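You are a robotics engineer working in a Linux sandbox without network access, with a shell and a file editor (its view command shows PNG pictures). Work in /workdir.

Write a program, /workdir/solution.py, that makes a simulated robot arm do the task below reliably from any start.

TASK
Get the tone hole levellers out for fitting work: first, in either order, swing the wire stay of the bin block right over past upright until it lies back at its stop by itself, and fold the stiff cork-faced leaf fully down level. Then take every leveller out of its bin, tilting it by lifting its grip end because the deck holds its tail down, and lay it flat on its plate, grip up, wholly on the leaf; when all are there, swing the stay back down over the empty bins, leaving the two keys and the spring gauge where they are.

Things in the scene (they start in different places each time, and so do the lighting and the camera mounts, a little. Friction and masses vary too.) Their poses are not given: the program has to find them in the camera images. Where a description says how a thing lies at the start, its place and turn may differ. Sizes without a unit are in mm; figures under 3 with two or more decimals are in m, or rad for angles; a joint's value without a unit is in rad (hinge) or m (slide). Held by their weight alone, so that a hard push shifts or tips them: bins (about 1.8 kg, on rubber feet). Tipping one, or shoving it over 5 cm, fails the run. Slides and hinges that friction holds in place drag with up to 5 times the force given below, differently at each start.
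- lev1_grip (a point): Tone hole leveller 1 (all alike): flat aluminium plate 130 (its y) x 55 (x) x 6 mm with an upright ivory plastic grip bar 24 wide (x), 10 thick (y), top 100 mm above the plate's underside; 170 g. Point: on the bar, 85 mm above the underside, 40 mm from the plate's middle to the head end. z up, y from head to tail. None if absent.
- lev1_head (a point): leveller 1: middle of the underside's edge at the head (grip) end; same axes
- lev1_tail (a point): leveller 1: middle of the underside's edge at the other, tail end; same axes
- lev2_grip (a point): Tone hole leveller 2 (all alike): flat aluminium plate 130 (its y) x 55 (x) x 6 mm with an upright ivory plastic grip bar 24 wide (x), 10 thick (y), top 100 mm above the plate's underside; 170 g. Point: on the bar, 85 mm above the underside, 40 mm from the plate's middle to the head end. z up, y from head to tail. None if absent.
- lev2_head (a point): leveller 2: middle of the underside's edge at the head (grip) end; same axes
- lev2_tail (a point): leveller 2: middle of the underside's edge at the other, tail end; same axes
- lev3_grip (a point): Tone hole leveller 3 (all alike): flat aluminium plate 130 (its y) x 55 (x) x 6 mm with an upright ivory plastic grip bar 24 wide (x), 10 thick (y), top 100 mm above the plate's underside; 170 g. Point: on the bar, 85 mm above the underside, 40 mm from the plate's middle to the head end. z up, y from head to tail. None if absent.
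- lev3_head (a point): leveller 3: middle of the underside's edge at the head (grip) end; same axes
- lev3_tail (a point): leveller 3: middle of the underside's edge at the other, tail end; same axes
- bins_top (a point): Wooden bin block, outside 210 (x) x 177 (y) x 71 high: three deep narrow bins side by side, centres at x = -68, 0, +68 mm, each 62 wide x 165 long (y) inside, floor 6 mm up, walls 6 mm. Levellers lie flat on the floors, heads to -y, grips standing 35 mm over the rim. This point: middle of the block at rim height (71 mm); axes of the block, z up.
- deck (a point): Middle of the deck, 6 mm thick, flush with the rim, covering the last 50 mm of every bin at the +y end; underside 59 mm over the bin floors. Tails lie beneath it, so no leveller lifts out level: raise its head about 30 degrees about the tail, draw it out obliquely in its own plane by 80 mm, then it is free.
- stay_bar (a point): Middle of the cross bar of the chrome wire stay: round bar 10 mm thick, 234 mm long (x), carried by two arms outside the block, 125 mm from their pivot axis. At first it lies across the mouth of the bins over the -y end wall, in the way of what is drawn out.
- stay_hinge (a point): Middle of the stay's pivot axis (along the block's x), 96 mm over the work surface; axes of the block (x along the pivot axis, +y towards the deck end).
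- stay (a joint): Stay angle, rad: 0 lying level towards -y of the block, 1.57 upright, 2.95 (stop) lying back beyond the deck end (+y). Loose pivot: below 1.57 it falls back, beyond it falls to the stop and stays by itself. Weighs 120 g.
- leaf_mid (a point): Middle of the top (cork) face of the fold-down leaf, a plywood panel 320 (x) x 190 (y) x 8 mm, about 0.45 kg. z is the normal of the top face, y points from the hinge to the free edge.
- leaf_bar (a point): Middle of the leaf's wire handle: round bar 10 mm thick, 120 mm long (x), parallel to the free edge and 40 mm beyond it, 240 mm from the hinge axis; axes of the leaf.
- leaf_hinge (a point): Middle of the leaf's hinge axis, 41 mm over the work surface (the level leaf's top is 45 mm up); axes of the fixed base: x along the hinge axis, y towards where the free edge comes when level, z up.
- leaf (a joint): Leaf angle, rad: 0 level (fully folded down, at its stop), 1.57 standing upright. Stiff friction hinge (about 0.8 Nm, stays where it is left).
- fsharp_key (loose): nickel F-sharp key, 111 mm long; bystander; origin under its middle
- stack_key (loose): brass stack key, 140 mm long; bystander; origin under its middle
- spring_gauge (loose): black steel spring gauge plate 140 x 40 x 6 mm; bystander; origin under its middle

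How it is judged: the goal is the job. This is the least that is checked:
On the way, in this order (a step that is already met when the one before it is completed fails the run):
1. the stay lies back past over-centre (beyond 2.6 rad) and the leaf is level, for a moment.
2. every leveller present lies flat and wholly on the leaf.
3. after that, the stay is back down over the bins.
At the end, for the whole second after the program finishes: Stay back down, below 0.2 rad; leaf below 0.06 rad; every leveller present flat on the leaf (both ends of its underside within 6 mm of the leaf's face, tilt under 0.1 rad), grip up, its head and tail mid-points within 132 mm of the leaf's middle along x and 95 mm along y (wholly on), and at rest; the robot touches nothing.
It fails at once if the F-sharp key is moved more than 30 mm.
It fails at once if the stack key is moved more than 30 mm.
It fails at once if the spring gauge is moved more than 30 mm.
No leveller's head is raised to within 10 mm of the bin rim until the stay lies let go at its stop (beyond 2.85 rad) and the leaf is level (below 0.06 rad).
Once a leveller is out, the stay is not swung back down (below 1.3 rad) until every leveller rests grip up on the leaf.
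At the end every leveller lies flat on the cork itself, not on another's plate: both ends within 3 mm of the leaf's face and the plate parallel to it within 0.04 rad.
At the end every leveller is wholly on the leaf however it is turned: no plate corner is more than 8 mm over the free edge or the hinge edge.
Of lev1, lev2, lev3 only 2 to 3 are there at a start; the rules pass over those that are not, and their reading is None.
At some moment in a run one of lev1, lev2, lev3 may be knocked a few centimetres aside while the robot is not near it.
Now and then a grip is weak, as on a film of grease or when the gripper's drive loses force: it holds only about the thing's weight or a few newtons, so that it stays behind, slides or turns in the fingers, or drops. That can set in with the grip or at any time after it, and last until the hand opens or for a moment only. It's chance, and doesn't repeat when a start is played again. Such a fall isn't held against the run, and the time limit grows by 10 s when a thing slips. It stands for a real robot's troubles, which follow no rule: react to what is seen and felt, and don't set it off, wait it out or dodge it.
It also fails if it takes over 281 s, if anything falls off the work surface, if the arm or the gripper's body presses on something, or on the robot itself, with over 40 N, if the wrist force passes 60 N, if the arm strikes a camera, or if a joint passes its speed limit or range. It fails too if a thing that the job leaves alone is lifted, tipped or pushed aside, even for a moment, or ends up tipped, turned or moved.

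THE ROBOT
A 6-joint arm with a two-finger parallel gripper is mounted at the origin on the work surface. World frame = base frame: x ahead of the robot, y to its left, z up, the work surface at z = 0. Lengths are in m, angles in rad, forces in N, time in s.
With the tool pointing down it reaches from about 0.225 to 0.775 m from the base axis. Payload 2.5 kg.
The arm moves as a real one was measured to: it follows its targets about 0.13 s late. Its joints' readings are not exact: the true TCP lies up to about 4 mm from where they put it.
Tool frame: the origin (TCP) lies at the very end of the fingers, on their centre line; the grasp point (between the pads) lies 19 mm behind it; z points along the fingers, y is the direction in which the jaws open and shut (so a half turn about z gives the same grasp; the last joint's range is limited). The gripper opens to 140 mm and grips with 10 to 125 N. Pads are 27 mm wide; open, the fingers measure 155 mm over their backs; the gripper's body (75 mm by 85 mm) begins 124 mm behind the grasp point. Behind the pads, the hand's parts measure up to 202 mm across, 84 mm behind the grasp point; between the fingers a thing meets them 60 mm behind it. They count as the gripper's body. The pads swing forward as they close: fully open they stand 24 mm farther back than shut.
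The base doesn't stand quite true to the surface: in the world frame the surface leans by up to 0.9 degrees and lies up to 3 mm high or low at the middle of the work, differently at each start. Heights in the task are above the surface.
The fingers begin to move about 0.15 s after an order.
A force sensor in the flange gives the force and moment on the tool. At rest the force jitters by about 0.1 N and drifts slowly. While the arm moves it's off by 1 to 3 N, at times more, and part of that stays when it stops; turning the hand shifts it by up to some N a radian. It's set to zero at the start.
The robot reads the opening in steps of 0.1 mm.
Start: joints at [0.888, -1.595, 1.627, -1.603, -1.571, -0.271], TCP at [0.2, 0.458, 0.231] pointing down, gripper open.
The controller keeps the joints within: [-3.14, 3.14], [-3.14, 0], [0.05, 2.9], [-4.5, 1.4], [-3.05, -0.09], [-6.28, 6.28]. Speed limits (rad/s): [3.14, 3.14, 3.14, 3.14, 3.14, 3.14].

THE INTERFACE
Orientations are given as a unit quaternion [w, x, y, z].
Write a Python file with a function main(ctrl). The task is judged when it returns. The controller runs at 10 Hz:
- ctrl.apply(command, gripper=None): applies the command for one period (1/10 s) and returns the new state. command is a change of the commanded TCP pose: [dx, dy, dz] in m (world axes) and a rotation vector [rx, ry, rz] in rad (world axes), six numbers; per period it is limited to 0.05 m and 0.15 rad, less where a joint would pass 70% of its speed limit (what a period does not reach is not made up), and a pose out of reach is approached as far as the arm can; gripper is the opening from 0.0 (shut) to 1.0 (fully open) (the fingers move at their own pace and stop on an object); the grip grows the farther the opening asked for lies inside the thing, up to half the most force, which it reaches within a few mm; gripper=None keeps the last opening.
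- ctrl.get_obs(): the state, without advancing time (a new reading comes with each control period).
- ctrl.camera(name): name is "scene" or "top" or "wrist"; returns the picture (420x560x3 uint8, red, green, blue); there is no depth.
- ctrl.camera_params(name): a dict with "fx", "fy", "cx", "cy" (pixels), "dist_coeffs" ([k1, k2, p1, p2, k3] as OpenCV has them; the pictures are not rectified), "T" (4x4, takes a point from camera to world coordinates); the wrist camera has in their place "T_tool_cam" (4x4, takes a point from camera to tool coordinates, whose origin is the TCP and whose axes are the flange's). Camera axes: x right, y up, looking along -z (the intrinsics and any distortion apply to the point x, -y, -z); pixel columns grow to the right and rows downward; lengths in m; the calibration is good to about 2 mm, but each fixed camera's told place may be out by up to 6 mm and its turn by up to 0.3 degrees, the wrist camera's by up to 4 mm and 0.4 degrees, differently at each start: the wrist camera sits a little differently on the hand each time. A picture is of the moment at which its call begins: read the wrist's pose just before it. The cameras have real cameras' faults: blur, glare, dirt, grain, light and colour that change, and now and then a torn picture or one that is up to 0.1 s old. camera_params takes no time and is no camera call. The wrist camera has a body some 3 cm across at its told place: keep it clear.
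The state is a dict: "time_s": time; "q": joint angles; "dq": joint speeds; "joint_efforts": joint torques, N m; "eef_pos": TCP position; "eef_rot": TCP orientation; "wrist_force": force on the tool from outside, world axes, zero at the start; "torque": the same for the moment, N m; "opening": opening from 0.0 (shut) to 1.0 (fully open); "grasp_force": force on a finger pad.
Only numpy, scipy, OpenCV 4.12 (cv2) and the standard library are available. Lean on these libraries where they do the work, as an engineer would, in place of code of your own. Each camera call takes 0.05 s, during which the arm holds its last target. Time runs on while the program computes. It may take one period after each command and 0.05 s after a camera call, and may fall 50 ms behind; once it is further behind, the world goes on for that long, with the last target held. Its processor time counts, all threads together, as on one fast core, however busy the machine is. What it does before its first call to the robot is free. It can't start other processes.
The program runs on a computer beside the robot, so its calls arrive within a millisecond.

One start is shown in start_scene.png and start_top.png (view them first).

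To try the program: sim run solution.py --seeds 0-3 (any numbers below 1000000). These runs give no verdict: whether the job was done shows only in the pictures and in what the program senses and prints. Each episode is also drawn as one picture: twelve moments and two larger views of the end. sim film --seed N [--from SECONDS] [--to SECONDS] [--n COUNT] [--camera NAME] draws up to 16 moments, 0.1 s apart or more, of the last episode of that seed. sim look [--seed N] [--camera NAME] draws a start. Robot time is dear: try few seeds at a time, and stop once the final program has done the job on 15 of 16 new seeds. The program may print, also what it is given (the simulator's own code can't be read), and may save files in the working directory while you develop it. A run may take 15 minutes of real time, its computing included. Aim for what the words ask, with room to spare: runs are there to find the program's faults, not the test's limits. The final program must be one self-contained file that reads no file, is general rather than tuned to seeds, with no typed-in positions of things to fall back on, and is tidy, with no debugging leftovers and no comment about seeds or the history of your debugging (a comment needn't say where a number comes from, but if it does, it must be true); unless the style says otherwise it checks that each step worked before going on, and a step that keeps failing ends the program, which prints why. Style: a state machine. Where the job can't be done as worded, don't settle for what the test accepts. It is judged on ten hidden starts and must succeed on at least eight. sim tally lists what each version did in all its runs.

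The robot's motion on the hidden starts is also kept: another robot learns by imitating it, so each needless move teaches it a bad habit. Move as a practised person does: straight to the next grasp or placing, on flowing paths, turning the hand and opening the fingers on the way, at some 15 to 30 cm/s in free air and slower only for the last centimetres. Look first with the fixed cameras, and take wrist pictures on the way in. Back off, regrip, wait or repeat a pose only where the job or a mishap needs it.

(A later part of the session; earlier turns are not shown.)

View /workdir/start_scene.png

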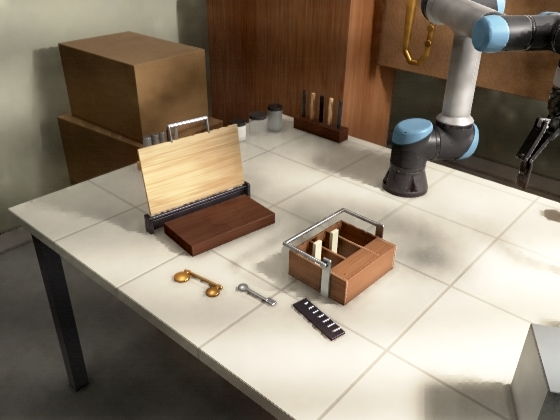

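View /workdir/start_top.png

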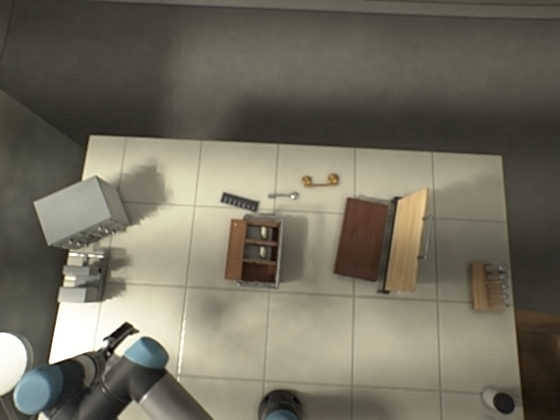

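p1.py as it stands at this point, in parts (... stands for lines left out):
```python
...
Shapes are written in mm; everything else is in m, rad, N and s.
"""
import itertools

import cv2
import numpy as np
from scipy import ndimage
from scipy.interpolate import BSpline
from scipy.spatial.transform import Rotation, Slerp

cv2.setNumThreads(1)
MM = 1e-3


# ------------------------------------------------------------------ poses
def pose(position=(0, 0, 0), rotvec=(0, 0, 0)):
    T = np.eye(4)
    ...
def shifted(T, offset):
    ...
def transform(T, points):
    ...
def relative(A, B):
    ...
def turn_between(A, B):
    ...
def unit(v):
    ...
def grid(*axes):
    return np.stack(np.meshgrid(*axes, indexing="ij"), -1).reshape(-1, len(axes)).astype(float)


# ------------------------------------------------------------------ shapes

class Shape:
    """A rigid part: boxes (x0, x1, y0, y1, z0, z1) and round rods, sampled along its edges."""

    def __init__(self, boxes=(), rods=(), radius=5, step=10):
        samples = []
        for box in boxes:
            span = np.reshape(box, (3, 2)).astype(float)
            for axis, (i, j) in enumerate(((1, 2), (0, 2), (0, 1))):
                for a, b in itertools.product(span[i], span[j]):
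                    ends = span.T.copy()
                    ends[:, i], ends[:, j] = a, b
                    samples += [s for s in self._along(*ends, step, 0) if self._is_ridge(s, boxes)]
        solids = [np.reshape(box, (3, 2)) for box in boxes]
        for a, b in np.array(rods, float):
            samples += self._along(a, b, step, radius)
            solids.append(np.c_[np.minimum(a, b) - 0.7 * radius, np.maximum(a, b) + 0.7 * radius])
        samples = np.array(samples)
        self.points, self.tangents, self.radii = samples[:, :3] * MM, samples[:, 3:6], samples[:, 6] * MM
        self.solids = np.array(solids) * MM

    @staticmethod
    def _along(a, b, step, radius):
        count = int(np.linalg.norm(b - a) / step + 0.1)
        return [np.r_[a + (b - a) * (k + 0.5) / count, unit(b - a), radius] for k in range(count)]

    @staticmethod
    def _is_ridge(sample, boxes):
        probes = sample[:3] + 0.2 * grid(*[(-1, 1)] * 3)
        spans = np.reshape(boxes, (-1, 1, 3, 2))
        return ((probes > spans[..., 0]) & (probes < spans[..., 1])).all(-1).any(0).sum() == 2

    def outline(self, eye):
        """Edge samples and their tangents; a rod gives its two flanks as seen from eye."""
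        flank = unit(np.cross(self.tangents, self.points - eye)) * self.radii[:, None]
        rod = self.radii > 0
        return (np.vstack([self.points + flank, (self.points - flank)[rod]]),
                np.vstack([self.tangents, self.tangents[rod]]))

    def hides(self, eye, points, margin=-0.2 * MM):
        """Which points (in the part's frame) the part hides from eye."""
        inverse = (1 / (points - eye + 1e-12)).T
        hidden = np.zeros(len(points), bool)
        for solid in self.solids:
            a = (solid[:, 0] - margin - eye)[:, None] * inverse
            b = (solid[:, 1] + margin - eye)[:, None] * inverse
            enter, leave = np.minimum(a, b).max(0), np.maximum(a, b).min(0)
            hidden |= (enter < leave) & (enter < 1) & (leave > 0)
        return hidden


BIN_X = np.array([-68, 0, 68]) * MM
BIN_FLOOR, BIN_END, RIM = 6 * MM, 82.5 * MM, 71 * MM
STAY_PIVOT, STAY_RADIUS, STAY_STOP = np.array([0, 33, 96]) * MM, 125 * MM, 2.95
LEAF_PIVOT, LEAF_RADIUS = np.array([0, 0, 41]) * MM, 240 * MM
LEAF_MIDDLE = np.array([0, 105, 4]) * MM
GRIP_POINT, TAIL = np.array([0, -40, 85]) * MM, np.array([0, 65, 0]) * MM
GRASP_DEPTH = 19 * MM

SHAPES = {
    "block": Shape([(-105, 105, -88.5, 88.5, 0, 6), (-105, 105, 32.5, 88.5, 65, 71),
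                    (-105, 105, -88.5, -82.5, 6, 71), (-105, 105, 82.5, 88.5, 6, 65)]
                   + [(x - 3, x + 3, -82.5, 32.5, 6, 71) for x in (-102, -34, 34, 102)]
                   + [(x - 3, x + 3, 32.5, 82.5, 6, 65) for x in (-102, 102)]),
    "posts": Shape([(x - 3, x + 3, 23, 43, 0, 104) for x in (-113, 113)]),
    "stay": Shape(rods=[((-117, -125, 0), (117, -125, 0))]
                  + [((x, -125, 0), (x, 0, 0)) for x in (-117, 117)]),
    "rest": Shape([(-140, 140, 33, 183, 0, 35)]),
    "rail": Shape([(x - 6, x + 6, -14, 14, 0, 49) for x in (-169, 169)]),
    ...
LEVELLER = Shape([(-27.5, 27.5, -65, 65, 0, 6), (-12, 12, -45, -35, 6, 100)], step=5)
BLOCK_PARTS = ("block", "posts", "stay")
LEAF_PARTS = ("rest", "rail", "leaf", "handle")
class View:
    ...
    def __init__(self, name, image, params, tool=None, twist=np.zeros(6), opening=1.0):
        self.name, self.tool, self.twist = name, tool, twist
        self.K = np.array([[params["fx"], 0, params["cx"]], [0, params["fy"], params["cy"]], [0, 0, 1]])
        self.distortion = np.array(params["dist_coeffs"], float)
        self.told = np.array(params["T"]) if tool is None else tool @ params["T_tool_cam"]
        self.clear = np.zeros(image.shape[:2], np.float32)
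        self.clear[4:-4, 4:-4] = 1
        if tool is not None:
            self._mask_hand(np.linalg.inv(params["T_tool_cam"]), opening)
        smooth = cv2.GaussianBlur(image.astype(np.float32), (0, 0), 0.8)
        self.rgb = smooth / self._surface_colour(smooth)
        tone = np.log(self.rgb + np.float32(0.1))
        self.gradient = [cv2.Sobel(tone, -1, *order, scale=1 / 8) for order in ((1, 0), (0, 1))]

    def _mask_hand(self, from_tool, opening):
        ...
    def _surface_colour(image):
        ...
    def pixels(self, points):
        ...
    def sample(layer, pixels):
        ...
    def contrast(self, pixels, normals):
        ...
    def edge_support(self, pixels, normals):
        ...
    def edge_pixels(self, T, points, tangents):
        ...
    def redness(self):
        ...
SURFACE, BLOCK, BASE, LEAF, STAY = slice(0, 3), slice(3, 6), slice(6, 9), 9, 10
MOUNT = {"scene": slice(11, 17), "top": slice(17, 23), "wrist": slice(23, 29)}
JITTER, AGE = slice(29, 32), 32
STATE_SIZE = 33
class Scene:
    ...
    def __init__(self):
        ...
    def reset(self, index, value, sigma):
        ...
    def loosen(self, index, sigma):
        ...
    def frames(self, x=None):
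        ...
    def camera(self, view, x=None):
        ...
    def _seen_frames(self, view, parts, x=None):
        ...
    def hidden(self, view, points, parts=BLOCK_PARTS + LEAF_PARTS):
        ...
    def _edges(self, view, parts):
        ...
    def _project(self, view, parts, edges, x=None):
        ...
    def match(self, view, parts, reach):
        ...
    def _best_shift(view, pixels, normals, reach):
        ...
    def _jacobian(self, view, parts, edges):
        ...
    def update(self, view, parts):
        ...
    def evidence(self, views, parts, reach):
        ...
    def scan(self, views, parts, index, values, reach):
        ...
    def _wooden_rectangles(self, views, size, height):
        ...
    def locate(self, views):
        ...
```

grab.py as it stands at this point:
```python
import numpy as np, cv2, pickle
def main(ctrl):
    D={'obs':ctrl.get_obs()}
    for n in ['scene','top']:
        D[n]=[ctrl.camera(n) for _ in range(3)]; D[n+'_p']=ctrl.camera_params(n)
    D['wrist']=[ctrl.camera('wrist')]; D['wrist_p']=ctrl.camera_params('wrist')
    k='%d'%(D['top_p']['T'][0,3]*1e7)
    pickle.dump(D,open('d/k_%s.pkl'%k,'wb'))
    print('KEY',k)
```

```bash
cd /workdir; python3 - <<'E'
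s=open('p1.py').read()
s=s.replace('''        tone = np.log(self.rgb + np.float32(0.1))
        self.gradient = [cv2.Sobel(tone, -1, *order, scale=1 / 8) for order in ((1, 0), (0, 1))]
''','''        level = cv2.blur(self.rgb, (21, 21)) + np.float32(0.1)
        self.gradient = [cv2.Sobel(self.rgb, -1, *order, scale=1 / 8) / level for order in ((1, 0), (0, 1))]
''')
s=s.replace("23, 43, 0, 104","21, 41, 0, 104").replace("[0, 33, 96]","[0, 31.5, 96]").replace("33, 183, 0, 35","30, 180, 0, 35").replace("-14, 14, 0, 49","-15, 15, 0, 49")
s=s.replace("from scipy.interpolate import BSpline\n","from scipy.interpolate import BSpline, make_interp_spline\n")
open('p1.py','w').write(s)
E
cat > p3.py <<'E'


# ------------------------------------------------------------------ the arm

PERIOD = 0.1
JAW_SPAN = 140 * MM
FAST, NEAR, CREEP = 0.28, 0.10, 0.015
ACCELERATION, TURN_RATE = 0.7, 1.0
BUMP_FORCE = 22.0


class Setback(Exception):
    """A step did not work; the message says how."""


def interpolator(knots, poses):
    """Function from an array of parameters to poses, linear between the given ones."""
    position = make_interp_spline(knots, poses[:, :3, 3], k=1)
    attitude = Slerp(knots, Rotation.from_matrix(poses[:, :3, :3]))

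    def at(where):
        where = np.clip(where, knots[0], knots[-1])
        result = np.tile(np.eye(4), (len(where), 1, 1))
        result[:, :3, :3], result[:, :3, 3] = attitude(where).as_matrix(), position(where)
        return result
    return at


def paced(poses, speeds):
    """One pose per control period along a finely sampled path, starting and ending at rest."""
    poses = np.array(poses)
    attitudes = Rotation.from_matrix(poses[:, :3, :3])
    moves = np.diff(poses[:, :3, 3], axis=0)
    turns = (attitudes[1:] * attitudes[:-1].inv()).magnitude()
    lengths = np.maximum(np.linalg.norm(moves, axis=1), turns * FAST / TURN_RATE) + 1e-7
    bends = np.linalg.norm(np.diff(moves / lengths[:, None], axis=0), axis=1) * 2 / (lengths[1:] + lengths[:-1])
    speed = np.minimum(speeds, np.r_[0.01, np.sqrt(1.5 * ACCELERATION / (bends + 1e-6)) + 0.01, 0.01])
    for k in range(len(lengths)):
        speed[k + 1] = min(speed[k + 1], np.sqrt(speed[k] ** 2 + 2 * ACCELERATION * lengths[k]))
    for k in reversed(range(len(lengths))):
        speed[k] = min(speed[k], np.sqrt(speed[k + 1] ** 2 + 2 * ACCELERATION * lengths[k]))
    times = np.r_[0, np.cumsum(2 * lengths / (speed[1:] + speed[:-1]))]
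    return interpolator(times, poses)(np.linspace(0, times[-1], int(np.ceil(times[-1] / PERIOD)) + 1)[1:])


def flowing(start, legs):
    """Paced path through (pose, speed) legs, with the corners rounded off."""
    poses = np.array([start] + [leg[0] for leg in legs])
    values = np.array([np.r_[T[:3, 3], turn_between(start, T), k] for k, T in enumerate(poses)])
    control = [values[0]]
    for a, b in zip(values, values[1:]):
        cut = min(0.45, 0.05 / (np.linalg.norm((b - a)[:3]) + 1e-9))
        control += [a + cut * (b - a), b - cut * (b - a), b]
    knots = np.r_[0, 0, 0, np.linspace(0, 1, len(control) - 2), 1, 1, 1]
    fine = BSpline(knots, np.array(control), 3)(np.linspace(0, 1, 30 * len(legs)))
    speeds = np.array([leg[1] for leg in legs])[np.minimum(fine[:, 6].astype(int), len(legs) - 1)]
    attitude = shifted(start, -start[:3, 3])
    return paced([pose(v[:3], v[3:6]) @ attitude for v in fine], speeds)


class Arm:
    """The robot's commanded pose, its senses and its elementary motions."""

    def __init__(self, ctrl):
        self.ctrl = ctrl
        self.params = {name: ctrl.camera_params(name) for name in MOUNT}
        self._read(ctrl.get_obs())
        self.target, self.twist = self.tool, np.zeros(6)

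    def _read(self, obs):
        self.tool = pose(obs["eef_pos"], Rotation.from_quat(obs["eef_rot"], scalar_first=True).as_rotvec())
        self.force, self.squeeze = np.array(obs["wrist_force"]), obs["grasp_force"]
        self.gap = obs["opening"] * JAW_SPAN

    def look(self, name):
        if name != "wrist":
            return View(name, self.ctrl.camera(name), self.params[name])
        self._read(self.ctrl.get_obs())
        return View(name, self.ctrl.camera(name), self.params[name], self.tool, self.twist, self.gap / JAW_SPAN)

    def step(self, target=None, gap=None):
        """One control period towards a pose and a jaw gap."""
        target = self.target if target is None else target
        move, turn = target[:3, 3] - self.target[:3, 3], turn_between(self.target, target)
        command = np.r_[move, turn] / max(1, np.linalg.norm(move) / 0.04, np.linalg.norm(turn) / 0.14)
        before = self.tool
        self._read(self.ctrl.apply(command, None if gap is None else gap / JAW_SPAN))
        tcp = self.target[:3, 3]
        self.target = pose(tcp + command[:3], command[3:]) @ shifted(self.target, -tcp)
        self.twist = np.r_[self.tool[:3, 3] - before[:3, 3], turn_between(before, self.tool)] / PERIOD

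    def follow(self, legs, gap=None, watch=None, limit=BUMP_FORCE):
        """Move through legs. watch(steps left) may return a better goal, which is blended in."""
        path = flowing(self.target, legs)
        goal, free = path[-1], self.force
        wanted, applied = np.zeros(6), np.zeros(6)
        for left, T in zip(reversed(range(len(path))), path):
            applied += (wanted - applied) / np.clip(left - 2, 1, 3)
            self.step(pose(T[:3, 3] + applied[:3], applied[3:]) @ shifted(T, -T[:3, 3]),
                      gap if len(path) - left > 3 else None)
            if np.linalg.norm(self.force - free) > limit:
                self.step(shifted(self.tool, 3 * MM * unit(self.force - free)))
                raise Setback("the hand met an obstacle")
            better = watch(left) if watch else None
            if better is not None:
                wanted = np.r_[better[:3, 3] - goal[:3, 3], turn_between(goal, better)]

    def holding(self):
        """Whether the jaws are shut on one of the 10 mm bars."""
        return 6 * MM < self.gap < 16 * MM

    def close(self, gap, meanwhile=None):
        """Shut the jaws towards gap until they stop; tell whether they caught a bar."""
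        for k in range(20):
            before = self.gap
            self.step(gap=gap)
            if k == 2 and meanwhile:
                meanwhile()
            if k >= 2 and before - self.gap < (3 * MM if self.squeeze > 15 else 0.3 * MM):
                break
        return self.holding()

    def release(self, gap):
        for _ in range(15):
            self.step(gap=gap)
            if self.gap > min(gap - 2 * MM, 17 * MM) and self.squeeze < 1:
                return
        raise Setback("the jaws did not open")
E
cat > p4.py <<'E'


def hand_at(frame, point, lean=0.0):
    T = frame @ pose(point)
    if T[:2, 0] @ T[:2, 3] < 0:
        T = T @ pose(rotvec=(0, 0, np.pi))
    return T @ pose(rotvec=(0, -lean, 0)) @ pose((0, 0, -GRASP_DEPTH), (np.pi, 0, 0))
def back(T,d): return T@pose((0,0,-d))
def up(T,d): return shifted(T,(0,0,d))
def main(ctrl):
    arm=Arm(ctrl); sc=Scene(); mark=ctrl.mark
    V=[arm.look('scene'),arm.look('top')]; print(sc.locate(V),sc.update(arm.look('wrist'),('pads',)))
    def stay(a): return hand_at(sc.frames()['block'],STAY_PIVOT+(-.034,-.125*np.cos(a),.125*np.sin(a)))
    def leaf(a): return hand_at(sc.frames()['rest'],LEAF_PIVOT+(-.02,.24*np.cos(a),.24*np.sin(a)))
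    def W(parts,goal):
        def w(left):
            if left%3==0 and 3<=left<=18:
                k=sc.update(arm.look('wrist'),parts); print(left,k,np.round(sc.quality,2),np.round(sc.x[AGE],3),np.round(goal()[:3,3]*1000,1)); return goal()
        return w
    def swing(f,a,b,v):
        for T in paced([f(t) for t in np.linspace(a,b,60)],np.full(60,v)):
            arm.step(T)
            if np.linalg.norm(arm.force)>40: raise Setback('force')
    mark('to stay');g=stay(0); arm.follow([(back(g,.06),FAST),(g,NEAR)],.034,W(BLOCK_PARTS,lambda:stay(0)))
    mark('close');arm.close(.008,lambda:sc.update(arm.look('wrist'),BLOCK_PARTS)); mark('swing');swing(stay,0,2.85,.2); mark('rel');arm.release(.034); sc.x[STAY]=2.95
    mark('to leaf');g=leaf(sc.x[LEAF]); arm.follow([(up(arm.target,.07),FAST),(back(g,.06),FAST),(g,NEAR)],.034,W(BLOCK_PARTS+LEAF_PARTS,lambda:leaf(sc.x[LEAF])))
    mark('close');arm.close(.004,lambda:sc.update(arm.look('wrist'),LEAF_PARTS)); mark('fold');swing(leaf,sc.x[LEAF],0.02,.16)
    mark('press');f0=arm.force[2]
    for k in range(12):
        arm.step(up(arm.target,-.0015))
        if arm.force[2]-f0>10: break
    arm.step(arm.tool);mark('rel');arm.release(.026); sc.reset(LEAF,0,.02); print(sc.update(arm.look('wrist'),LEAF_PARTS),sc.update(arm.look('scene'),LEAF_PARTS),sc.x[LEAF]);arm.look('top')
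    def find(v,bx):
        ys=np.arange(-.019,.0191,.001); pts=grid([-.008,0,.008],[-.043,-.04,-.037],[.085,.092,.099])
        P=np.array([sc.frames()['block']@pose((bx,y,.006)) for y in ys])
        px=v.pixels(transform(relative(sc.camera(v),P),pts)); c=v.sample(v.rgb,px)
        s=(np.clip(c[...,1],0,1.2)*(v.sample(v.redness(),px)<.06)*v.sample(v.clear,px)).mean(1); k=ndimage.uniform_filter1d(s,5).argmax(); print('find',v.name,bx,ys[k].round(3),s[k]); return P[k],s[k]
    for bx in BIN_X:
        L,s=find(V[0],bx)
        if s<.75: continue
        est=[L]
        def w(left):
            if left in(12,9,6,4):
                v=arm.look('wrist'); sc.update(v,BLOCK_PARTS); L,s=find(v,bx)
                if s>.6: est[0]=L
                return hand_at(est[0],GRIP_POINT)
        mark('to lev');g=hand_at(L,GRIP_POINT); u=arm.target.copy();u[2,3]=.17
        arm.follow([(u,FAST),(back(g,.07),FAST),(g,NEAR)],.034,w)
        mark('close');arm.close(0,lambda:[arm.look(n) for n in('wrist','scene','top')]); L=est[0]; H=relative(L,arm.target)
        tilt=lambda a,d:L@pose(TAIL+(0,0,.004),(-a,0,0))@pose(-TAIL-(0,d,0))@H
        S=sc.frames()['leaf']@pose(LEAF_MIDDLE+(bx*80/68,0,0))@H
        mark('carry');arm.follow([(tilt(.26,0),.2),(tilt(.52,0),.2),(tilt(.52,.08),.15),(L@pose((0,-.15,.085))@H,FAST),(up(S,.03),FAST),(up(S,.004),NEAR)],None,lambda left:(arm.look('wrist'),None)[1] if left%8==0 else None)
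        mark('touch');f0=arm.force[2]
        for k in range(8):
            arm.step(up(arm.target,-.0015))
            if arm.force[2]-f0>4: break
        print('touch',(arm.tool[2,3]-S[2,3])*1000)
        arm.step(arm.tool);mark('rel');arm.release(.034)
    mark('to stay');g=stay(2.95); arm.follow([(up(arm.target,.06),FAST),(back(g,.06),FAST),(g,NEAR)],.034,W(BLOCK_PARTS,lambda:stay(2.95)))
    mark('close');arm.close(.004,lambda:[arm.look(n) for n in('wrist','scene','top')]); mark('swing');swing(stay,2.95,.05,.2); mark('rel');arm.release(.034); arm.follow([(up(arm.target,.07),FAST)])
E
cat > rec.py <<'E'


import pickle as _pk, traceback as _tb
class _Rec:
    def __init__(s,c): s.c=c; s.log=[]; s.P={n:c.camera_params(n) for n in('scene','top','wrist')}; s.hook=None
    def mark(s,m,*a): s.log.append(('mark',m,*a))
    def apply(s,cmd,g=None):
        if s.hook: cmd,g=s.hook(s,cmd,g)
        o=s.c.apply(cmd,g); s.log.append(('obs',o,np.array(cmd),g)); return o
    def get_obs(s): return s.c.get_obs()
    def camera_params(s,n): return s.P[n]
    def camera(s,n):
        o=s.c.get_obs(); i=s.c.camera(n); s.log.append(('img',n,o,i,_S[-1].x.copy() if _S else None)); return i
_S=[]; _si=Scene.__init__
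def _i(s): _si(s); _S.append(s)
Scene.__init__=_i
_main=main
def main(ctrl):
    r=_Rec(ctrl); k=int(r.P['top']['T'][0,3]*1e7); print('KEY',k); globals()['_R']=r
    r.hook=globals().get('_hook')
    try: _main(r)
    except Exception: print(_tb.format_exc())
    finally: _pk.dump((r.P,r.log),open('d/k_%d.pkl'%k,'wb'))
E
cat > go.sh <<'E'
#!/bin/bash
# go.sh seeds prefix parts...
S=$1; PRE=$2; shift; shift; cat "$@" > dev.py; sim run dev.py --seeds $S > run.log; cat run.log
python3 - <<P
import re,os
for s,k in re.findall(r'seed (\d+):.*?KEY (\d+)',open('run.log').read(),re.S):
    if os.path.exists('d/k_%s.pkl'%k): os.rename('d/k_%s.pkl'%k,'d/$PRE%s.pkl'%s)
P
E
cat > tr.py <<'E'
import pickle,sys,numpy as np
np.set_printoptions(precision=1,suppress=True)
P,L=pickle.load(open('d/%s.pkl'%sys.argv[1],'rb')); a,b=map(float,sys.argv[2:4]); t=0; st=int(sys.argv[4]) if len(sys.argv)>4 else 1;n=0
for e in L:
    if e[0]=='obs': t=e[1]['time_s']
    if not a<=t<=b: continue
    if e[0]=='mark': print('--',e[1])
    if e[0]=='obs':
        o=e[1];n+=1
        if n%st==0: print('%.2f'%t,o['eef_pos']*1000,'F',o['wrist_force'],'g%.0f o%.1f'%(o['grasp_force'],o['opening']*140),'v%.0f'%(np.linalg.norm(e[2][:3])*1000))
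E
chmod +x go.sh; ./go.sh 1 r p1.py p3.py p4.py rec.py; python3 tr.py r1 0 26
```

```text
seed 1: ran (37.13 s, 0.48 s of it while the program computed)
  peaks (forces smoothed over 0.04 s; joint_speed as a share of its limit): {'wrist_N': 51.08, 'joint_speed': 0.31}
  printed:
    KEY 3867048
    True True
    18 True [0.77 0.79] 0.0 [563.9 108.7  77. ]
    15 True [0.7  0.78] -0.002 [563.8 109.1  77.6]
    12 True [0.77 0.31] 0.002 [563.7 109.3  77.6]
    9 True [0.52 3.72] 0.018 [564.1 107.5  77.1]
    6 True [0.49 1.  ] 0.0 [564.1 106.9  76.9]
    3 True [0.79 0.88] -0.003 [564.2 106.5  76.8]
    18 True [0.57 1.02] -0.006 [ 514.6 -330.7  257.2]
    15 True [0.64 0.37] -0.003 [ 514.4 -330.8  257.2]
    12 True [0.56 0.82] -0.005 [ 514.7 -330.7  257.1]
    9 True [0.48 0.54] -0.004 [ 515.1 -330.9  256.8]
    6 True [0.59 0.62] 0.004 [ 515.2 -331.3  256.5]
    3 True [0.79 1.56] 0.015 [ 515.2 -330.4  256.9]
    True True 0.0099199257900686
    find scene -0.068 0.005 0.99214166
    find wrist -0.068 0.009 0.9816013
    find wrist -0.068 0.009 1.1398064
    find wrist -0.068 0.004 0.022859696
    find wrist -0.068 -0.019 0.0
    touch 1.9712447482519573
    find scene 0.0 0.016 0.3432776
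    find scene 0.068 0.009 0.9636732
    find wrist 0.068 0.011 0.99380225
    find wrist 0.068 0.013 1.1393087
    find wrist 0.068 0.011 0.35189322
    find wrist 0.068 -0.019 0.0
    touch 2.384048162214242
    18 True [0.67 0.2 ] 0.011 [474.9 337.8 103.2]
    15 True [0.64 0.12] -0.002 [474.9 337.8 103.1]
    12 True [0.66 0.17] -0.003 [474.9 337.8 103.1]
    9 True [0.65 0.1 ] -0.0 [474.9 337.8 103.2]
    6 True [0.64 0.67] 0.016 [474.8 337.8 103.1]
    3 True [0.69 2.35] 0.004 [474.7 337.9 103.1]
    Traceback (most recent call last):
      File "/workdir/dev.py", line 615, in main
        try: _main(r)
             ~~~~~^^^
      File "/workdir/dev.py", line 594, in main
        mark('close');arm.close(.004,lambda:[arm.look(n) for n in('wrist','scene','top')]); mark('swing');swing(stay,2.95,.05,.2); mark('rel');arm.release(.034); arm.follow([(up(arm.target,.07),FAST)])
                                                                                                          ~~~~~^^^^^^^^^^^^^^^^^^
      File "/workdir/dev.py", line 557, in swing
        if np.linalg.norm(arm.force)>40: raise Setback('force')
                                         ^^^^^^^^^^^^^^^^^^^^^^
    program.Setback: force
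seed 1 drawn, picture: /workdir/pics/film_20_1.png
1 run
-- to stay
0.73 [200.8 457.5 231. ] F [-1.5  0.9 -1. ] g0 o140.0 v7
0.83 [204.4 454.1 230. ] F [-0.6  1.1  0.3] g0 o140.0 v9
0.93 [211.1 447.7 228.4] F [-2.1  1.6 -0.4] g0 o140.0 v18
1.03 [222.6 436.9 225.4] F [-1.5  0.1  2. ] g0 o140.0 v25
1.13 [238.4 421.8 221.3] F [-1.9  1.4 -0.4] g0 o130.1 v27
1.23 [256.9 404.1 216.4] F [-1.1  1.5 -0.5] g0 o105.2 v28
1.33 [276.3 385.5 211.4] F [ 0.6 -0.   1.1] g0 o80.1 v28
1.43 [296.  366.5 206.2] F [ 1.7  2.2 -1.9] g0 o55.2 v28
1.53 [315.6 347.6 201. ] F [-1.5  1.7  0.5] g0 o34.4 v28
1.63 [335.3 328.6 195.8] F [-2.2  1.4 -1. ] g0 o34.0 v28
1.78 [359.1 305.4 189.5] F [-3.2  1.6  0.9] g0 o34.0 v29
1.88 [376.2 289.4 185.5] F [-2.3  1.5  2.2] g0 o34.0 v28
1.98 [395.7 271.  180.7] F [-2.2 -0.1  0.8] g0 o34.0 v28
2.13 [419.7 247.8 174.6] F [-4.3  2.7 -0.4] g0 o34.0 v28
2.23 [436.5 232.  170.5] F [ 0.5  0.7 -0.7] g0 o34.0 v28
2.33 [455.6 213.8 165.8] F [-1.5 -0.1  0.6] g0 o34.0 v28
2.48 [479.2 190.8 159.5] F [-2.3  0.9 -0.2] g0 o34.0 v28
2.58 [495.9 175.  155.4] F [-1.9  1.7 -0.3] g0 o34.0 v28
2.68 [514.3 157.3 150.5] F [-2.4 -1.4  0.9] g0 o34.0 v24
2.83 [534.6 137.3 144.5] F [-2.9  0.4  0.5] g0 o34.0 v17
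2.93 [544.7 127.2 141.2] F [-3.4 -0.2  1.3] g0 o34.0 v11
3.03 [553.  118.8 137.1] F [-1.4 -0.3  0.1] g0 o34.0 v10
3.18 [560.3 111.4 130. ] F [-2.9 -0.3  0.7] g0 o34.0 v10
3.28 [562.9 108.8 122.8] F [-2.1  0.1  0.3] g0 o34.0 v10
3.38 [563.9 107.5 113.4] F [-3.  -1.4  0.4] g0 o34.0 v10
3.53 [564.2 106.9 101.3] F [-3.4  0.3 -0.1] g0 o34.0 v10
3.63 [564.4 106.6  93.1] F [-2.3 -0.6 -0.8] g0 o34.0 v9
3.73 [564.2 106.5  84.6] F [-2.1  0.3 -0.8] g0 o34.0 v5
-- close
3.83 [564.2 106.5  79.1] F [-2.9  0.2 -1. ] g0 o34.0 v0
3.93 [564.2 106.5  77.3] F [-2.8 -0.   0.5] g0 o24.1 v0
4.03 [564.3 106.4  77. ] F [-4.1 -0.8  3.3] g20 o8.8 v0
4.18 [564.3 106.4  77. ] F [-4.2 -0.7  3.4] g20 o8.8 v0
-- swing
4.28 [564.2 106.4  77.5] F [-2.  -0.1 -1.6] g20 o8.8 v5
4.38 [564.1 106.6  81.6] F [-0.9  0.  -3.2] g20 o8.8 v10
4.48 [563.9 107.2  90.6] F [ 0.8 -2.1 -3.6] g20 o8.8 v17
4.58 [563.2 109.5 105.1] F [ 0.6 -5.6 -1.7] g20 o8.8 v19
4.68 [561.5 114.2 122.5] F [ 0.8 -8.5 -1.7] g20 o8.8 v19
4.78 [558.6 121.8 139.8] F [ 0.1 -8.8 -0.1] g20 o8.8 v19
4.88 [554.8 131.9 155.7] F [ 0.  -9.6  3. ] g20 o8.8 v19
4.98 [550.3 144.1 169.9] F [ -1.3 -11.6   7. ] g20 o8.8 v19
5.08 [545.1 158.1 182. ] F [ -0.7 -10.4  10.2] g20 o8.8 v19
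5.18 [539.3 173.8 191.8] F [  0.1 -12.2  15.7] g20 o8.8 v19
5.28 [532.9 190.9 198.7] F [ -1.9 -11.1  18.6] g21 o8.8 v19
5.38 [526.1 209.  202.8] F [-3.2 -8.2 22. ] g21 o8.8 v19
5.48 [519.1 227.5 203.8] F [-4.  -3.1 26.3] g22 o8.8 v19
5.58 [512.1 246.  201.6] F [-4.3  0.9 25.6] g22 o8.8 v19
5.68 [505.2 263.8 196.3] F [-5.1  5.7 23.3] g22 o8.8 v19
5.78 [498.7 280.7 188.2] F [-5.1  8.8 21.1] g23 o8.8 v19
5.88 [492.8 296.1 177.3] F [-5.9 12.6 19.3] g23 o8.8 v19
5.98 [487.4 309.7 164.2] F [-8.8 10.8 14.6] g23 o8.8 v19
6.08 [482.7 320.2 148.6] F [-4.6  8.7 10. ] g23 o8.8 v17
6.18 [479.3 328.1 133.8] F [-5.   8.9  5.8] g23 o8.8 v10
6.28 [477.3 332.7 123. ] F [-4.6  8.3  3.4] g23 o8.8 v5
-- rel
6.38 [476.4 334.8 116.8] F [-4.5  7.8  3.3] g23 o8.8 v0
6.48 [476.1 334.7 114.6] F [-1.8 -0.8 -0.9] g0 o18.7 v0
-- to leaf
6.58 [476.1 334.5 114.7] F [-2.1 -0.3 -0.2] g0 o33.9 v5
6.68 [476.  334.5 118.9] F [-3.6 -0.9 -1.1] g0 o34.0 v10
6.78 [476.1 334.5 128.2] F [-3.4  0.6 -2. ] g0 o34.0 v18
6.88 [476.3 334.4 143.7] F [-2.  -0.1 -1.8] g0 o34.0 v21
6.98 [476.6 332.7 162.2] F [-2.8  0.2  0.2] g0 o34.0 v16
7.08 [477.1 325.2 176.7] F [-3.   1.5  0.8] g0 o34.0 v19
7.18 [477.9 309.6 185.8] F [-4.1  2.  -1.2] g0 o34.0 v26
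7.28 [479.3 287.1 192.5] F [-3.1 -1.4 -0.9] g0 o34.0 v28
7.38 [480.9 261.3 198.4] F [-4.3 -0.4 -0.3] g0 o34.0 v28
7.48 [482.5 234.6 204. ] F [-2.4  0.4  1.2] g0 o34.0 v28
7.58 [484.  207.6 209.4] F [-3.4  0.3 -0.4] g0 o34.0 v28
7.68 [485.6 180.6 214.8] F [-3.  -2.   0.7] g0 o34.0 v28
7.78 [487.1 153.5 220.2] F [-3.6 -1.7  1.1] g0 o34.0 v28
7.88 [488.6 126.5 225.6] F [-3.   0.5 -0.8] g0 o34.0 v28
7.98 [490.2  99.5 231. ] F [-3.7  0.4  1.7] g0 o34.0 v28
8.08 [491.8  72.4 236.4] F [-4.   0.3  0.2] g0 o34.0 v28
8.18 [493.3  45.4 241.7] F [-3.7  0.1 -0.8] g0 o34.0 v28
8.28 [494.8  18.4 247.1] F [-4.6  1.2  1.1] g0 o34.0 v28
8.38 [496.4  -8.6 252.6] F [-3.8  0.8  1.1] g0 o34.0 v28
8.53 [498.  -41.4 259. ] F [-5.   1.6 -0.6] g0 o34.0 v28
8.63 [499.5 -64.  263.7] F [-3.8  1.5 -0.2] g0 o34.0 v28
8.73 [501.2 -90.  269. ] F [-2.3  0.  -0.9] g0 o34.0 v28
8.88 [ 502.9 -122.5  275.4] F [-4.   0.5 -0.9] g0 o34.0 v28
8.98 [ 504.3 -145.1  280.2] F [-3.8  0.2 -0.6] g0 o34.0 v28
9.08 [ 505.9 -171.1  285.4] F [-2.9 -0.4 -0.2] g0 o34.0 v28
9.23 [ 507.6 -203.7  291.8] F [-3.1  1.7 -0. ] g0 o34.0 v28
9.33 [ 509.1 -226.2  296.5] F [-4.1  0.5  0.1] g0 o34.0 v28
9.43 [ 510.7 -252.   301.6] F [-4.   0.9  0.9] g0 o34.0 v26
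9.58 [ 512.2 -282.3  307. ] F [-5.   2.8  1.2] g0 o34.0 v20
9.68 [ 513.2 -298.6  309.7] F [-3.2 -0.3  0.6] g0 o34.0 v13
9.78 [ 514.1 -312.6  310.8] F [-4.5 -0.9  1.3] g0 o34.0 v10
9.93 [ 514.8 -324.9  308.1] F [-4.   0.5  0.5] g0 o34.0 v10
10.03 [ 515.1 -329.1  301.7] F [-3.5 -0.2  0.8] g0 o34.0 v10
10.13 [ 515.2 -330.8  292.5] F [-3.  -0.2  1.1] g0 o34.0 v10
10.28 [ 515.3 -331.2  280.8] F [-3.3 -0.5  1.2] g0 o34.0 v10
10.38 [ 515.3 -330.8  272.9] F [-3.9  0.3  0.9] g0 o34.0 v9
10.48 [ 515.2 -330.5  264.7] F [-3.   0.4  0.9] g0 o34.0 v5
-- close
10.58 [ 515.2 -330.3  259.1] F [-3.7  0.8 -0.8] g0 o34.0 v0
10.68 [ 515.2 -330.4  257.4] F [-4.2 -0.2  0. ] g0 o24.1 v0
10.78 [ 515.2 -330.4  257.2] F [-4.8  1.6  6. ] g63 o7.2 v0
10.93 [ 515.2 -330.4  257.2] F [-5.   1.1  3.9] g62 o7.2 v0
-- fold
11.03 [ 515.2 -330.1  257.2] F [-3.8 -5.3  1.5] g62 o7.2 v5
11.13 [ 515.6 -326.5  257.8] F [-4.6 -6.4  2.1] g62 o7.2 v10
11.23 [ 516.3 -317.6  258.9] F [-5.3 -6.8  3.5] g62 o7.2 v16
11.33 [ 517.5 -304.4  260.1] F [-5.4 -5.3  7.6] g63 o7.2 v16
11.43 [ 518.9 -289.3  260.7] F [-7.2 -8.2  5.5] g62 o7.2 v16
11.53 [ 520.2 -273.7  260.3] F [-7.1 -7.4 10.9] g62 o7.2 v16
11.63 [ 521.6 -257.9  258.7] F [-7.8 -5.5  9.2] g62 o7.2 v16
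11.73 [ 522.9 -242.2  255.8] F [-5.1 -5.5  7. ] g62 o7.2 v16
11.83 [ 524.2 -226.8  251.8] F [-4.8 -5.8  7.2] g63 o7.2 v16
11.93 [ 525.5 -211.7  246.9] F [-4.  -6.1  4.6] g63 o7.2 v16
12.03 [ 526.7 -196.9  241.1] F [-4.6 -5.9  6.5] g63 o7.2 v16
12.13 [ 527.9 -182.5  234.5] F [-5.6 -0.3  7.8] g63 o7.2 v16
12.23 [ 529.  -168.7  226.7] F [-5.7 -2.5  5.5] g63 o7.2 v16
12.33 [ 530.1 -155.5  218.1] F [-3.5 -5.6  3.5] g64 o7.2 v16
12.43 [ 531.2 -142.8  208.6] F [-5.  -6.6  3.9] g64 o7.2 v16
12.53 [ 532.1 -130.8  198.3] F [-4.9 -6.   2.9] g64 o7.2 v16
12.63 [ 533.  -119.3  187.3] F [-6.2 -3.6  6.5] g65 o7.2 v16
12.73 [ 533.9 -108.4  175.6] F [-6.3  0.1  7.9] g64 o7.2 v16
12.83 [534.7 -98.5 163.2] F [-5.  -0.1  6.2] g64 o7.2 v16
12.93 [535.4 -89.5 150.1] F [-5.3  0.3  7.2] g64 o7.2 v16
13.03 [536.  -81.4 136.5] F [-7.3 -0.1  7.8] g65 o7.2 v16
13.13 [536.5 -74.1 122.2] F [-6.4  0.9  7.4] g65 o7.2 v16
13.23 [536.9 -67.8 107.7] F [-5.7  0.7  5.9] g65 o7.2 v16
13.33 [537.3 -62.5  92.7] F [-6.4  1.4  6.1] g66 o7.2 v16
13.43 [537.5 -58.3  77.4] F [-8.3  1.3  5.6] g66 o7.2 v16
13.53 [537.7 -54.9  61.9] F [-8.5  1.9  5.4] g67 o7.2 v16
13.63 [537.8 -52.7  47. ] F [-6.2  1.3  4.6] g67 o7.2 v10
13.73 [537.8 -51.5  35.7] F [-6.3  1.5  4.6] g67 o7.2 v5
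-- press
13.83 [537.7 -51.1  29. ] F [-5.5  1.   3.9] g68 o7.2 v2
13.93 [537.9 -51.   25.8] F [-6.7  1.4  4.4] g68 o7.2 v2
14.03 [537.8 -51.   23.9] F [-6.8  1.5  5.4] g68 o7.2 v2
14.13 [537.8 -50.9  22.4] F [-6.8  1.7  5.3] g68 o7.2 v2
14.23 [537.8 -50.9  20.8] F [-6.6  2.   6. ] g68 o7.2 v2
14.33 [537.8 -50.9  19.3] F [-7.5  1.5  5.8] g68 o7.2 v2
14.43 [537.8 -50.9  17.8] F [-7.4  2.2  4.6] g68 o7.2 v2
14.53 [537.8 -50.9  16.3] F [-7.7  3.2  6.7] g68 o7.2 v1
14.63 [538.  -50.9  15.8] F [-22.3   6.8  38.9] g72 o7.2 v1
14.73 [538.1 -50.9  15.7] F [-25.    7.2  41.5] g73 o7.2 v3
-- rel
14.83 [537.9 -50.9  16. ] F [-13.2   3.6  14.8] g70 o7.2 v0
14.93 [537.9 -50.7  15.9] F [-4.6  1.1  0.5] g0 o17.1 v0
-- to lev
15.18 [537.8 -50.8  16.6] F [-4.3  0.4 -1.1] g0 o26.0 v7
15.28 [537.8 -50.8  21.4] F [-4.6  1.3 -1.4] g0 o26.0 v9
15.38 [537.8 -50.8  30.2] F [-3.2 -0.8 -1.5] g0 o26.0 v17
15.48 [537.9 -50.8  45.4] F [-4.4 -0.4 -0.8] g0 o26.0 v24
15.58 [538.1 -50.9  67.1] F [-5.1 -0.3 -2.2] g0 o33.3 v27
15.68 [538.5 -51.   92.7] F [-4.8  1.5 -2.7] g0 o34.0 v27
15.78 [538.6 -50.8 118.7] F [-3.8  0.3 -1.8] g0 o34.0 v22
15.88 [538.3 -48.8 140.9] F [-4.1 -0.1  0.5] g0 o34.0 v15
15.98 [537.4 -42.3 155.9] F [-4.  -1.6  0.8] g0 o34.0 v16
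16.08 [535.5 -28.9 162.6] F [-4.5 -2.9 -0.4] g0 o34.0 v23
16.18 [532.9  -8.7 163. ] F [-5.8  0.2  0.6] g0 o34.0 v27
16.28 [529.6  16.1 160.6] F [-3.5 -0.  -0.4] g0 o34.0 v27
16.43 [525.2  48.1 156.4] F [-3.2 -1.   0.2] g0 o34.0 v29
16.53 [522.1  71.2 153.4] F [-4.4 -0.6 -0.8] g0 o34.0 v28
16.63 [518.5  96.7 149.9] F [-2.9  0.3 -0.5] g0 o34.0 v22
16.78 [514.5 123.4 145.5] F [-2.9 -1.   0.1] g0 o34.0 v15
16.88 [512.8 135.7 141.5] F [-2.5 -0.6  0.7] g0 o34.0 v10
16.98 [511.5 144.5 135.5] F [-3.7 -0.7  2.1] g0 o34.0 v10
17.13 [510.5 150.5 125.6] F [-3.2  0.8  1.3] g0 o34.0 v10
17.23 [510.4 151.7 117.7] F [-2.3 -0.5  0.1] g0 o34.0 v10
17.38 [510.2 152.2 106.4] F [-2.7 -0.7 -0.6] g0 o34.0 v10
17.48 [510.2 152.4  98.3] F [-1.7 -0.2  0. ] g0 o34.0 v10
17.58 [510.1 152.5  89.1] F [-2.1  0.1  0.1] g0 o34.0 v8
17.68 [509.9 152.5  80.7] F [-3.1 -0.3 -0.3] g0 o34.0 v5
-- close
17.78 [509.8 152.5  75.1] F [-2.3  0.7  0.2] g0 o34.0 v0
17.88 [509.8 152.5  73.2] F [-1.9  0.2  0.9] g0 o24.1 v0
17.98 [510.1 152.5  73.1] F [-3.5 -0.3  3.9] g63 o8.0 v0
18.23 [510.1 152.5  73. ] F [-3.9 -0.5  5.4] g63 o8.0 v0
-- carry
18.33 [510.  152.6  73.2] F [-2.2 -1.2  0.7] g63 o8.0 v3
18.48 [509.3 154.   75.1] F [-2.5 -1.2  0.7] g63 o8.0 v5
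18.58 [508.5 156.   78.2] F [-2.1 -1.  -1.1] g63 o8.0 v8
18.68 [506.8 159.7  83.8] F [-2.4 -1.5 -1.3] g63 o8.0 v9
18.78 [504.8 164.6  90.7] F [-4.6  0.9 -0.2] g63 o8.0 v9
18.88 [502.8 170.   97.7] F [-2.9 -0.8  0.5] g63 o8.0 v9
18.98 [500.5 175.9 103.8] F [-3.4  1.1 -0.2] g63 o8.0 v9
19.08 [498.1 182.1 109.3] F [-2.4 -0.1 -0.8] g63 o8.0 v8
19.18 [496.2 187.2 114.4] F [-4.5  1.7 -0.9] g63 o8.0 v6
19.33 [496.1 188.  121.4] F [-3.4  2.  -1.1] g63 o8.0 v13
19.43 [498.8 181.4 127.7] F [-3.7  2.5 -0.8] g63 o8.0 v15
19.53 [502.9 171.1 135. ] F [-3.4  0.9 -1.3] g63 o8.0 v15
19.63 [507.5 159.5 142.2] F [-3.9  1.8 -0.3] g63 o8.0 v15
19.73 [512.2 147.4 148.7] F [-4.1  1.3 -0.1] g63 o8.0 v15
19.83 [517.1 134.5 153.7] F [-2.4  2.2 -0.2] g63 o8.0 v17
19.93 [523.  119.  156.5] F [-4.   2.3 -0.8] g63 o8.0 v22
20.03 [530.3  99.6 157.3] F [-4.6  2.  -0.5] g63 o8.0 v24
20.18 [540.4  73.2 157.5] F [-4.   2.8  0.5] g63 o8.0 v24
20.28 [547.4  54.6 156.8] F [-3.9  2.9 -0.9] g63 o8.0 v26
20.38 [553.8  31.  156.2] F [ 0.3 -1.3  0.2] g63 o8.0 v26
20.48 [554.7   5.1 155.4] F [-1.1 -0.8 -2.7] g63 o8.0 v27
20.58 [548.7 -20.6 154.1] F [-2.3 -2.4 -1.1] g63 o8.0 v27
20.68 [539.3 -45.7 152.6] F [-4.3 -0.7 -0.2] g63 o8.0 v27
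20.78 [528.8 -70.7 151. ] F [-2.5 -1.2 -0.6] g63 o8.0 v27
20.88 [518.  -95.7 149.4] F [-5.1 -1.9 -1.6] g63 o8.0 v27
21.03 [ 504.8 -125.8  147.3] F [-3.2  1.6 -2. ] g63 o8.0 v27
21.13 [ 495.8 -146.7  145.9] F [-3.8  2.1 -2.7] g63 o8.0 v27
21.23 [ 485.9 -169.8  144.2] F [-5.7  0.  -2.4] g63 o8.0 v21
21.33 [ 477.1 -189.9  142.6] F [-4.1  0.2 -2. ] g63 o8.0 v15
21.43 [ 470.5 -204.9  140.6] F [-3.6 -0.6 -1. ] g63 o8.0 v10
21.53 [ 466.2 -214.7  137. ] F [-4.4  0.3  0.1] g63 o8.0 v9
21.63 [ 464.1 -219.4  130.2] F [-4.3 -0.5 -1. ] g63 o8.0 v9
21.73 [ 463.4 -220.7  122.1] F [-3.8 -0.4 -0.2] g63 o8.0 v4
-- touch
21.88 [ 463.2 -221.   115.6] F [-4.6  0.2 -0.9] g63 o8.0 v2
21.98 [ 463.2 -221.   113.7] F [-5.  -0.3 -1.9] g63 o8.0 v2
22.08 [ 463.6 -221.2  112.8] F [-6.1  3.7 16.7] g65 o8.0 v2
22.18 [ 464.1 -221.4  112.7] F [-6.8  4.6 19.9] g65 o8.1 v2
-- rel
22.28 [ 463.9 -221.4  112.9] F [-3.4  0.4  4.2] g63 o8.0 v0
22.38 [ 463.7 -221.3  112.8] F [-4.1 -0.   0.5] g0 o17.9 v0
-- to lev
22.48 [ 463.5 -221.2  113.3] F [-3.9 -0.1  0. ] g0 o33.9 v5
22.58 [ 463.5 -221.1  117.4] F [-3.3  1.3 -0.2] g0 o34.0 v11
22.68 [ 463.5 -221.1  126.7] F [-3.3 -0.5 -0.7] g0 o34.0 v18
22.78 [ 463.9 -221.   141.4] F [-4.   0.2  0.3] g0 o34.0 v15
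22.88 [ 465.2 -218.3  155.4] F [-4.1 -0.1  0.7] g0 o34.0 v13
22.98 [ 469.  -209.2  163.7] F [-3.9 -1.5  1.8] g0 o34.0 v20
23.08 [ 475.6 -193.1  166.4] F [-3.6  0.7 -0.8] g0 o34.0 v26
23.18 [ 484.7 -171.2  166.3] F [-2.9  0.   0.3] g0 o34.0 v27
23.28 [ 494.7 -146.8  165.1] F [-4.7  0.4  1.3] g0 o34.0 v27
23.38 [ 505.1 -121.7  163.5] F [-4.1  0.1  0.7] g0 o34.0 v27
23.48 [515.4 -96.4 161.9] F [-4.2 -1.7 -1.3] g0 o34.0 v27
23.58 [525.9 -71.  160.4] F [-5.3 -0.8  0.7] g0 o34.0 v27
23.68 [536.2 -45.7 158.7] F [-3.2  0.2 -0.5] g0 o34.0 v27
23.78 [546.7 -20.4 157.1] F [-2.8 -1.6  0.8] g0 o34.0 v27
23.88 [557.1   5.  155.4] F [-3.1  0.7 -0.8] g0 o34.0 v27
23.98 [567.5  30.3 153.8] F [-2.2  1.6  0.8] g0 o34.0 v27
24.08 [577.9  55.7 152.2] F [-3.8 -0.8 -0.6] g0 o34.0 v27
24.18 [588.3  81.1 150.6] F [-3.1 -1.   1.4] g0 o34.0 v27
24.33 [600.6 112.  148.4] F [-2.8 -4.   0.3] g0 o34.0 v28
24.43 [609.2 133.3 147.2] F [-3.7 -1.8 -0.3] g0 o34.0 v25
24.53 [618.  155.7 145.4] F [-2.1  0.3 -1.1] g0 o34.0 v19
24.68 [626.5 178.1 142.8] F [-2.4  0.   0. ] g0 o34.0 v12
24.78 [630.3 188.4 140.4] F [-2.4  0.4 -0.7] g0 o34.0 v10
24.88 [633.2 196.7 135.4] F [-2.  -0.3  0.7] g0 o34.0 v10
25.03 [635.1 202.9 125.9] F [-1.9 -0.7  0.5] g0 o34.0 v10
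25.13 [635.6 204.2 118.1] F [-1.6  0.3  0.9] g0 o34.0 v10
25.28 [635.5 205.  106.6] F [-1.9 -0.1  1.2] g0 o34.0 v10
25.38 [635.5 205.2  98.5] F [-3.5 -0.   0.3] g0 o34.0 v10
25.48 [635.4 205.4  89.2] F [-2.6 -0.5 -0.2] g0 o34.0 v8
25.58 [635.2 205.4  80.7] F [-2.   0.   0.1] g0 o34.0 v5
-- close
25.68 [635.1 205.4  75. ] F [-1.6  0.1 -0.6] g0 o34.0 v0
25.78 [635.1 205.4  73.1] F [-2.2 -0.   0.4] g0 o24.1 v0
25.88 [635.4 205.5  73.1] F [-1.9  0.2  3. ] g64 o7.9 v0
```

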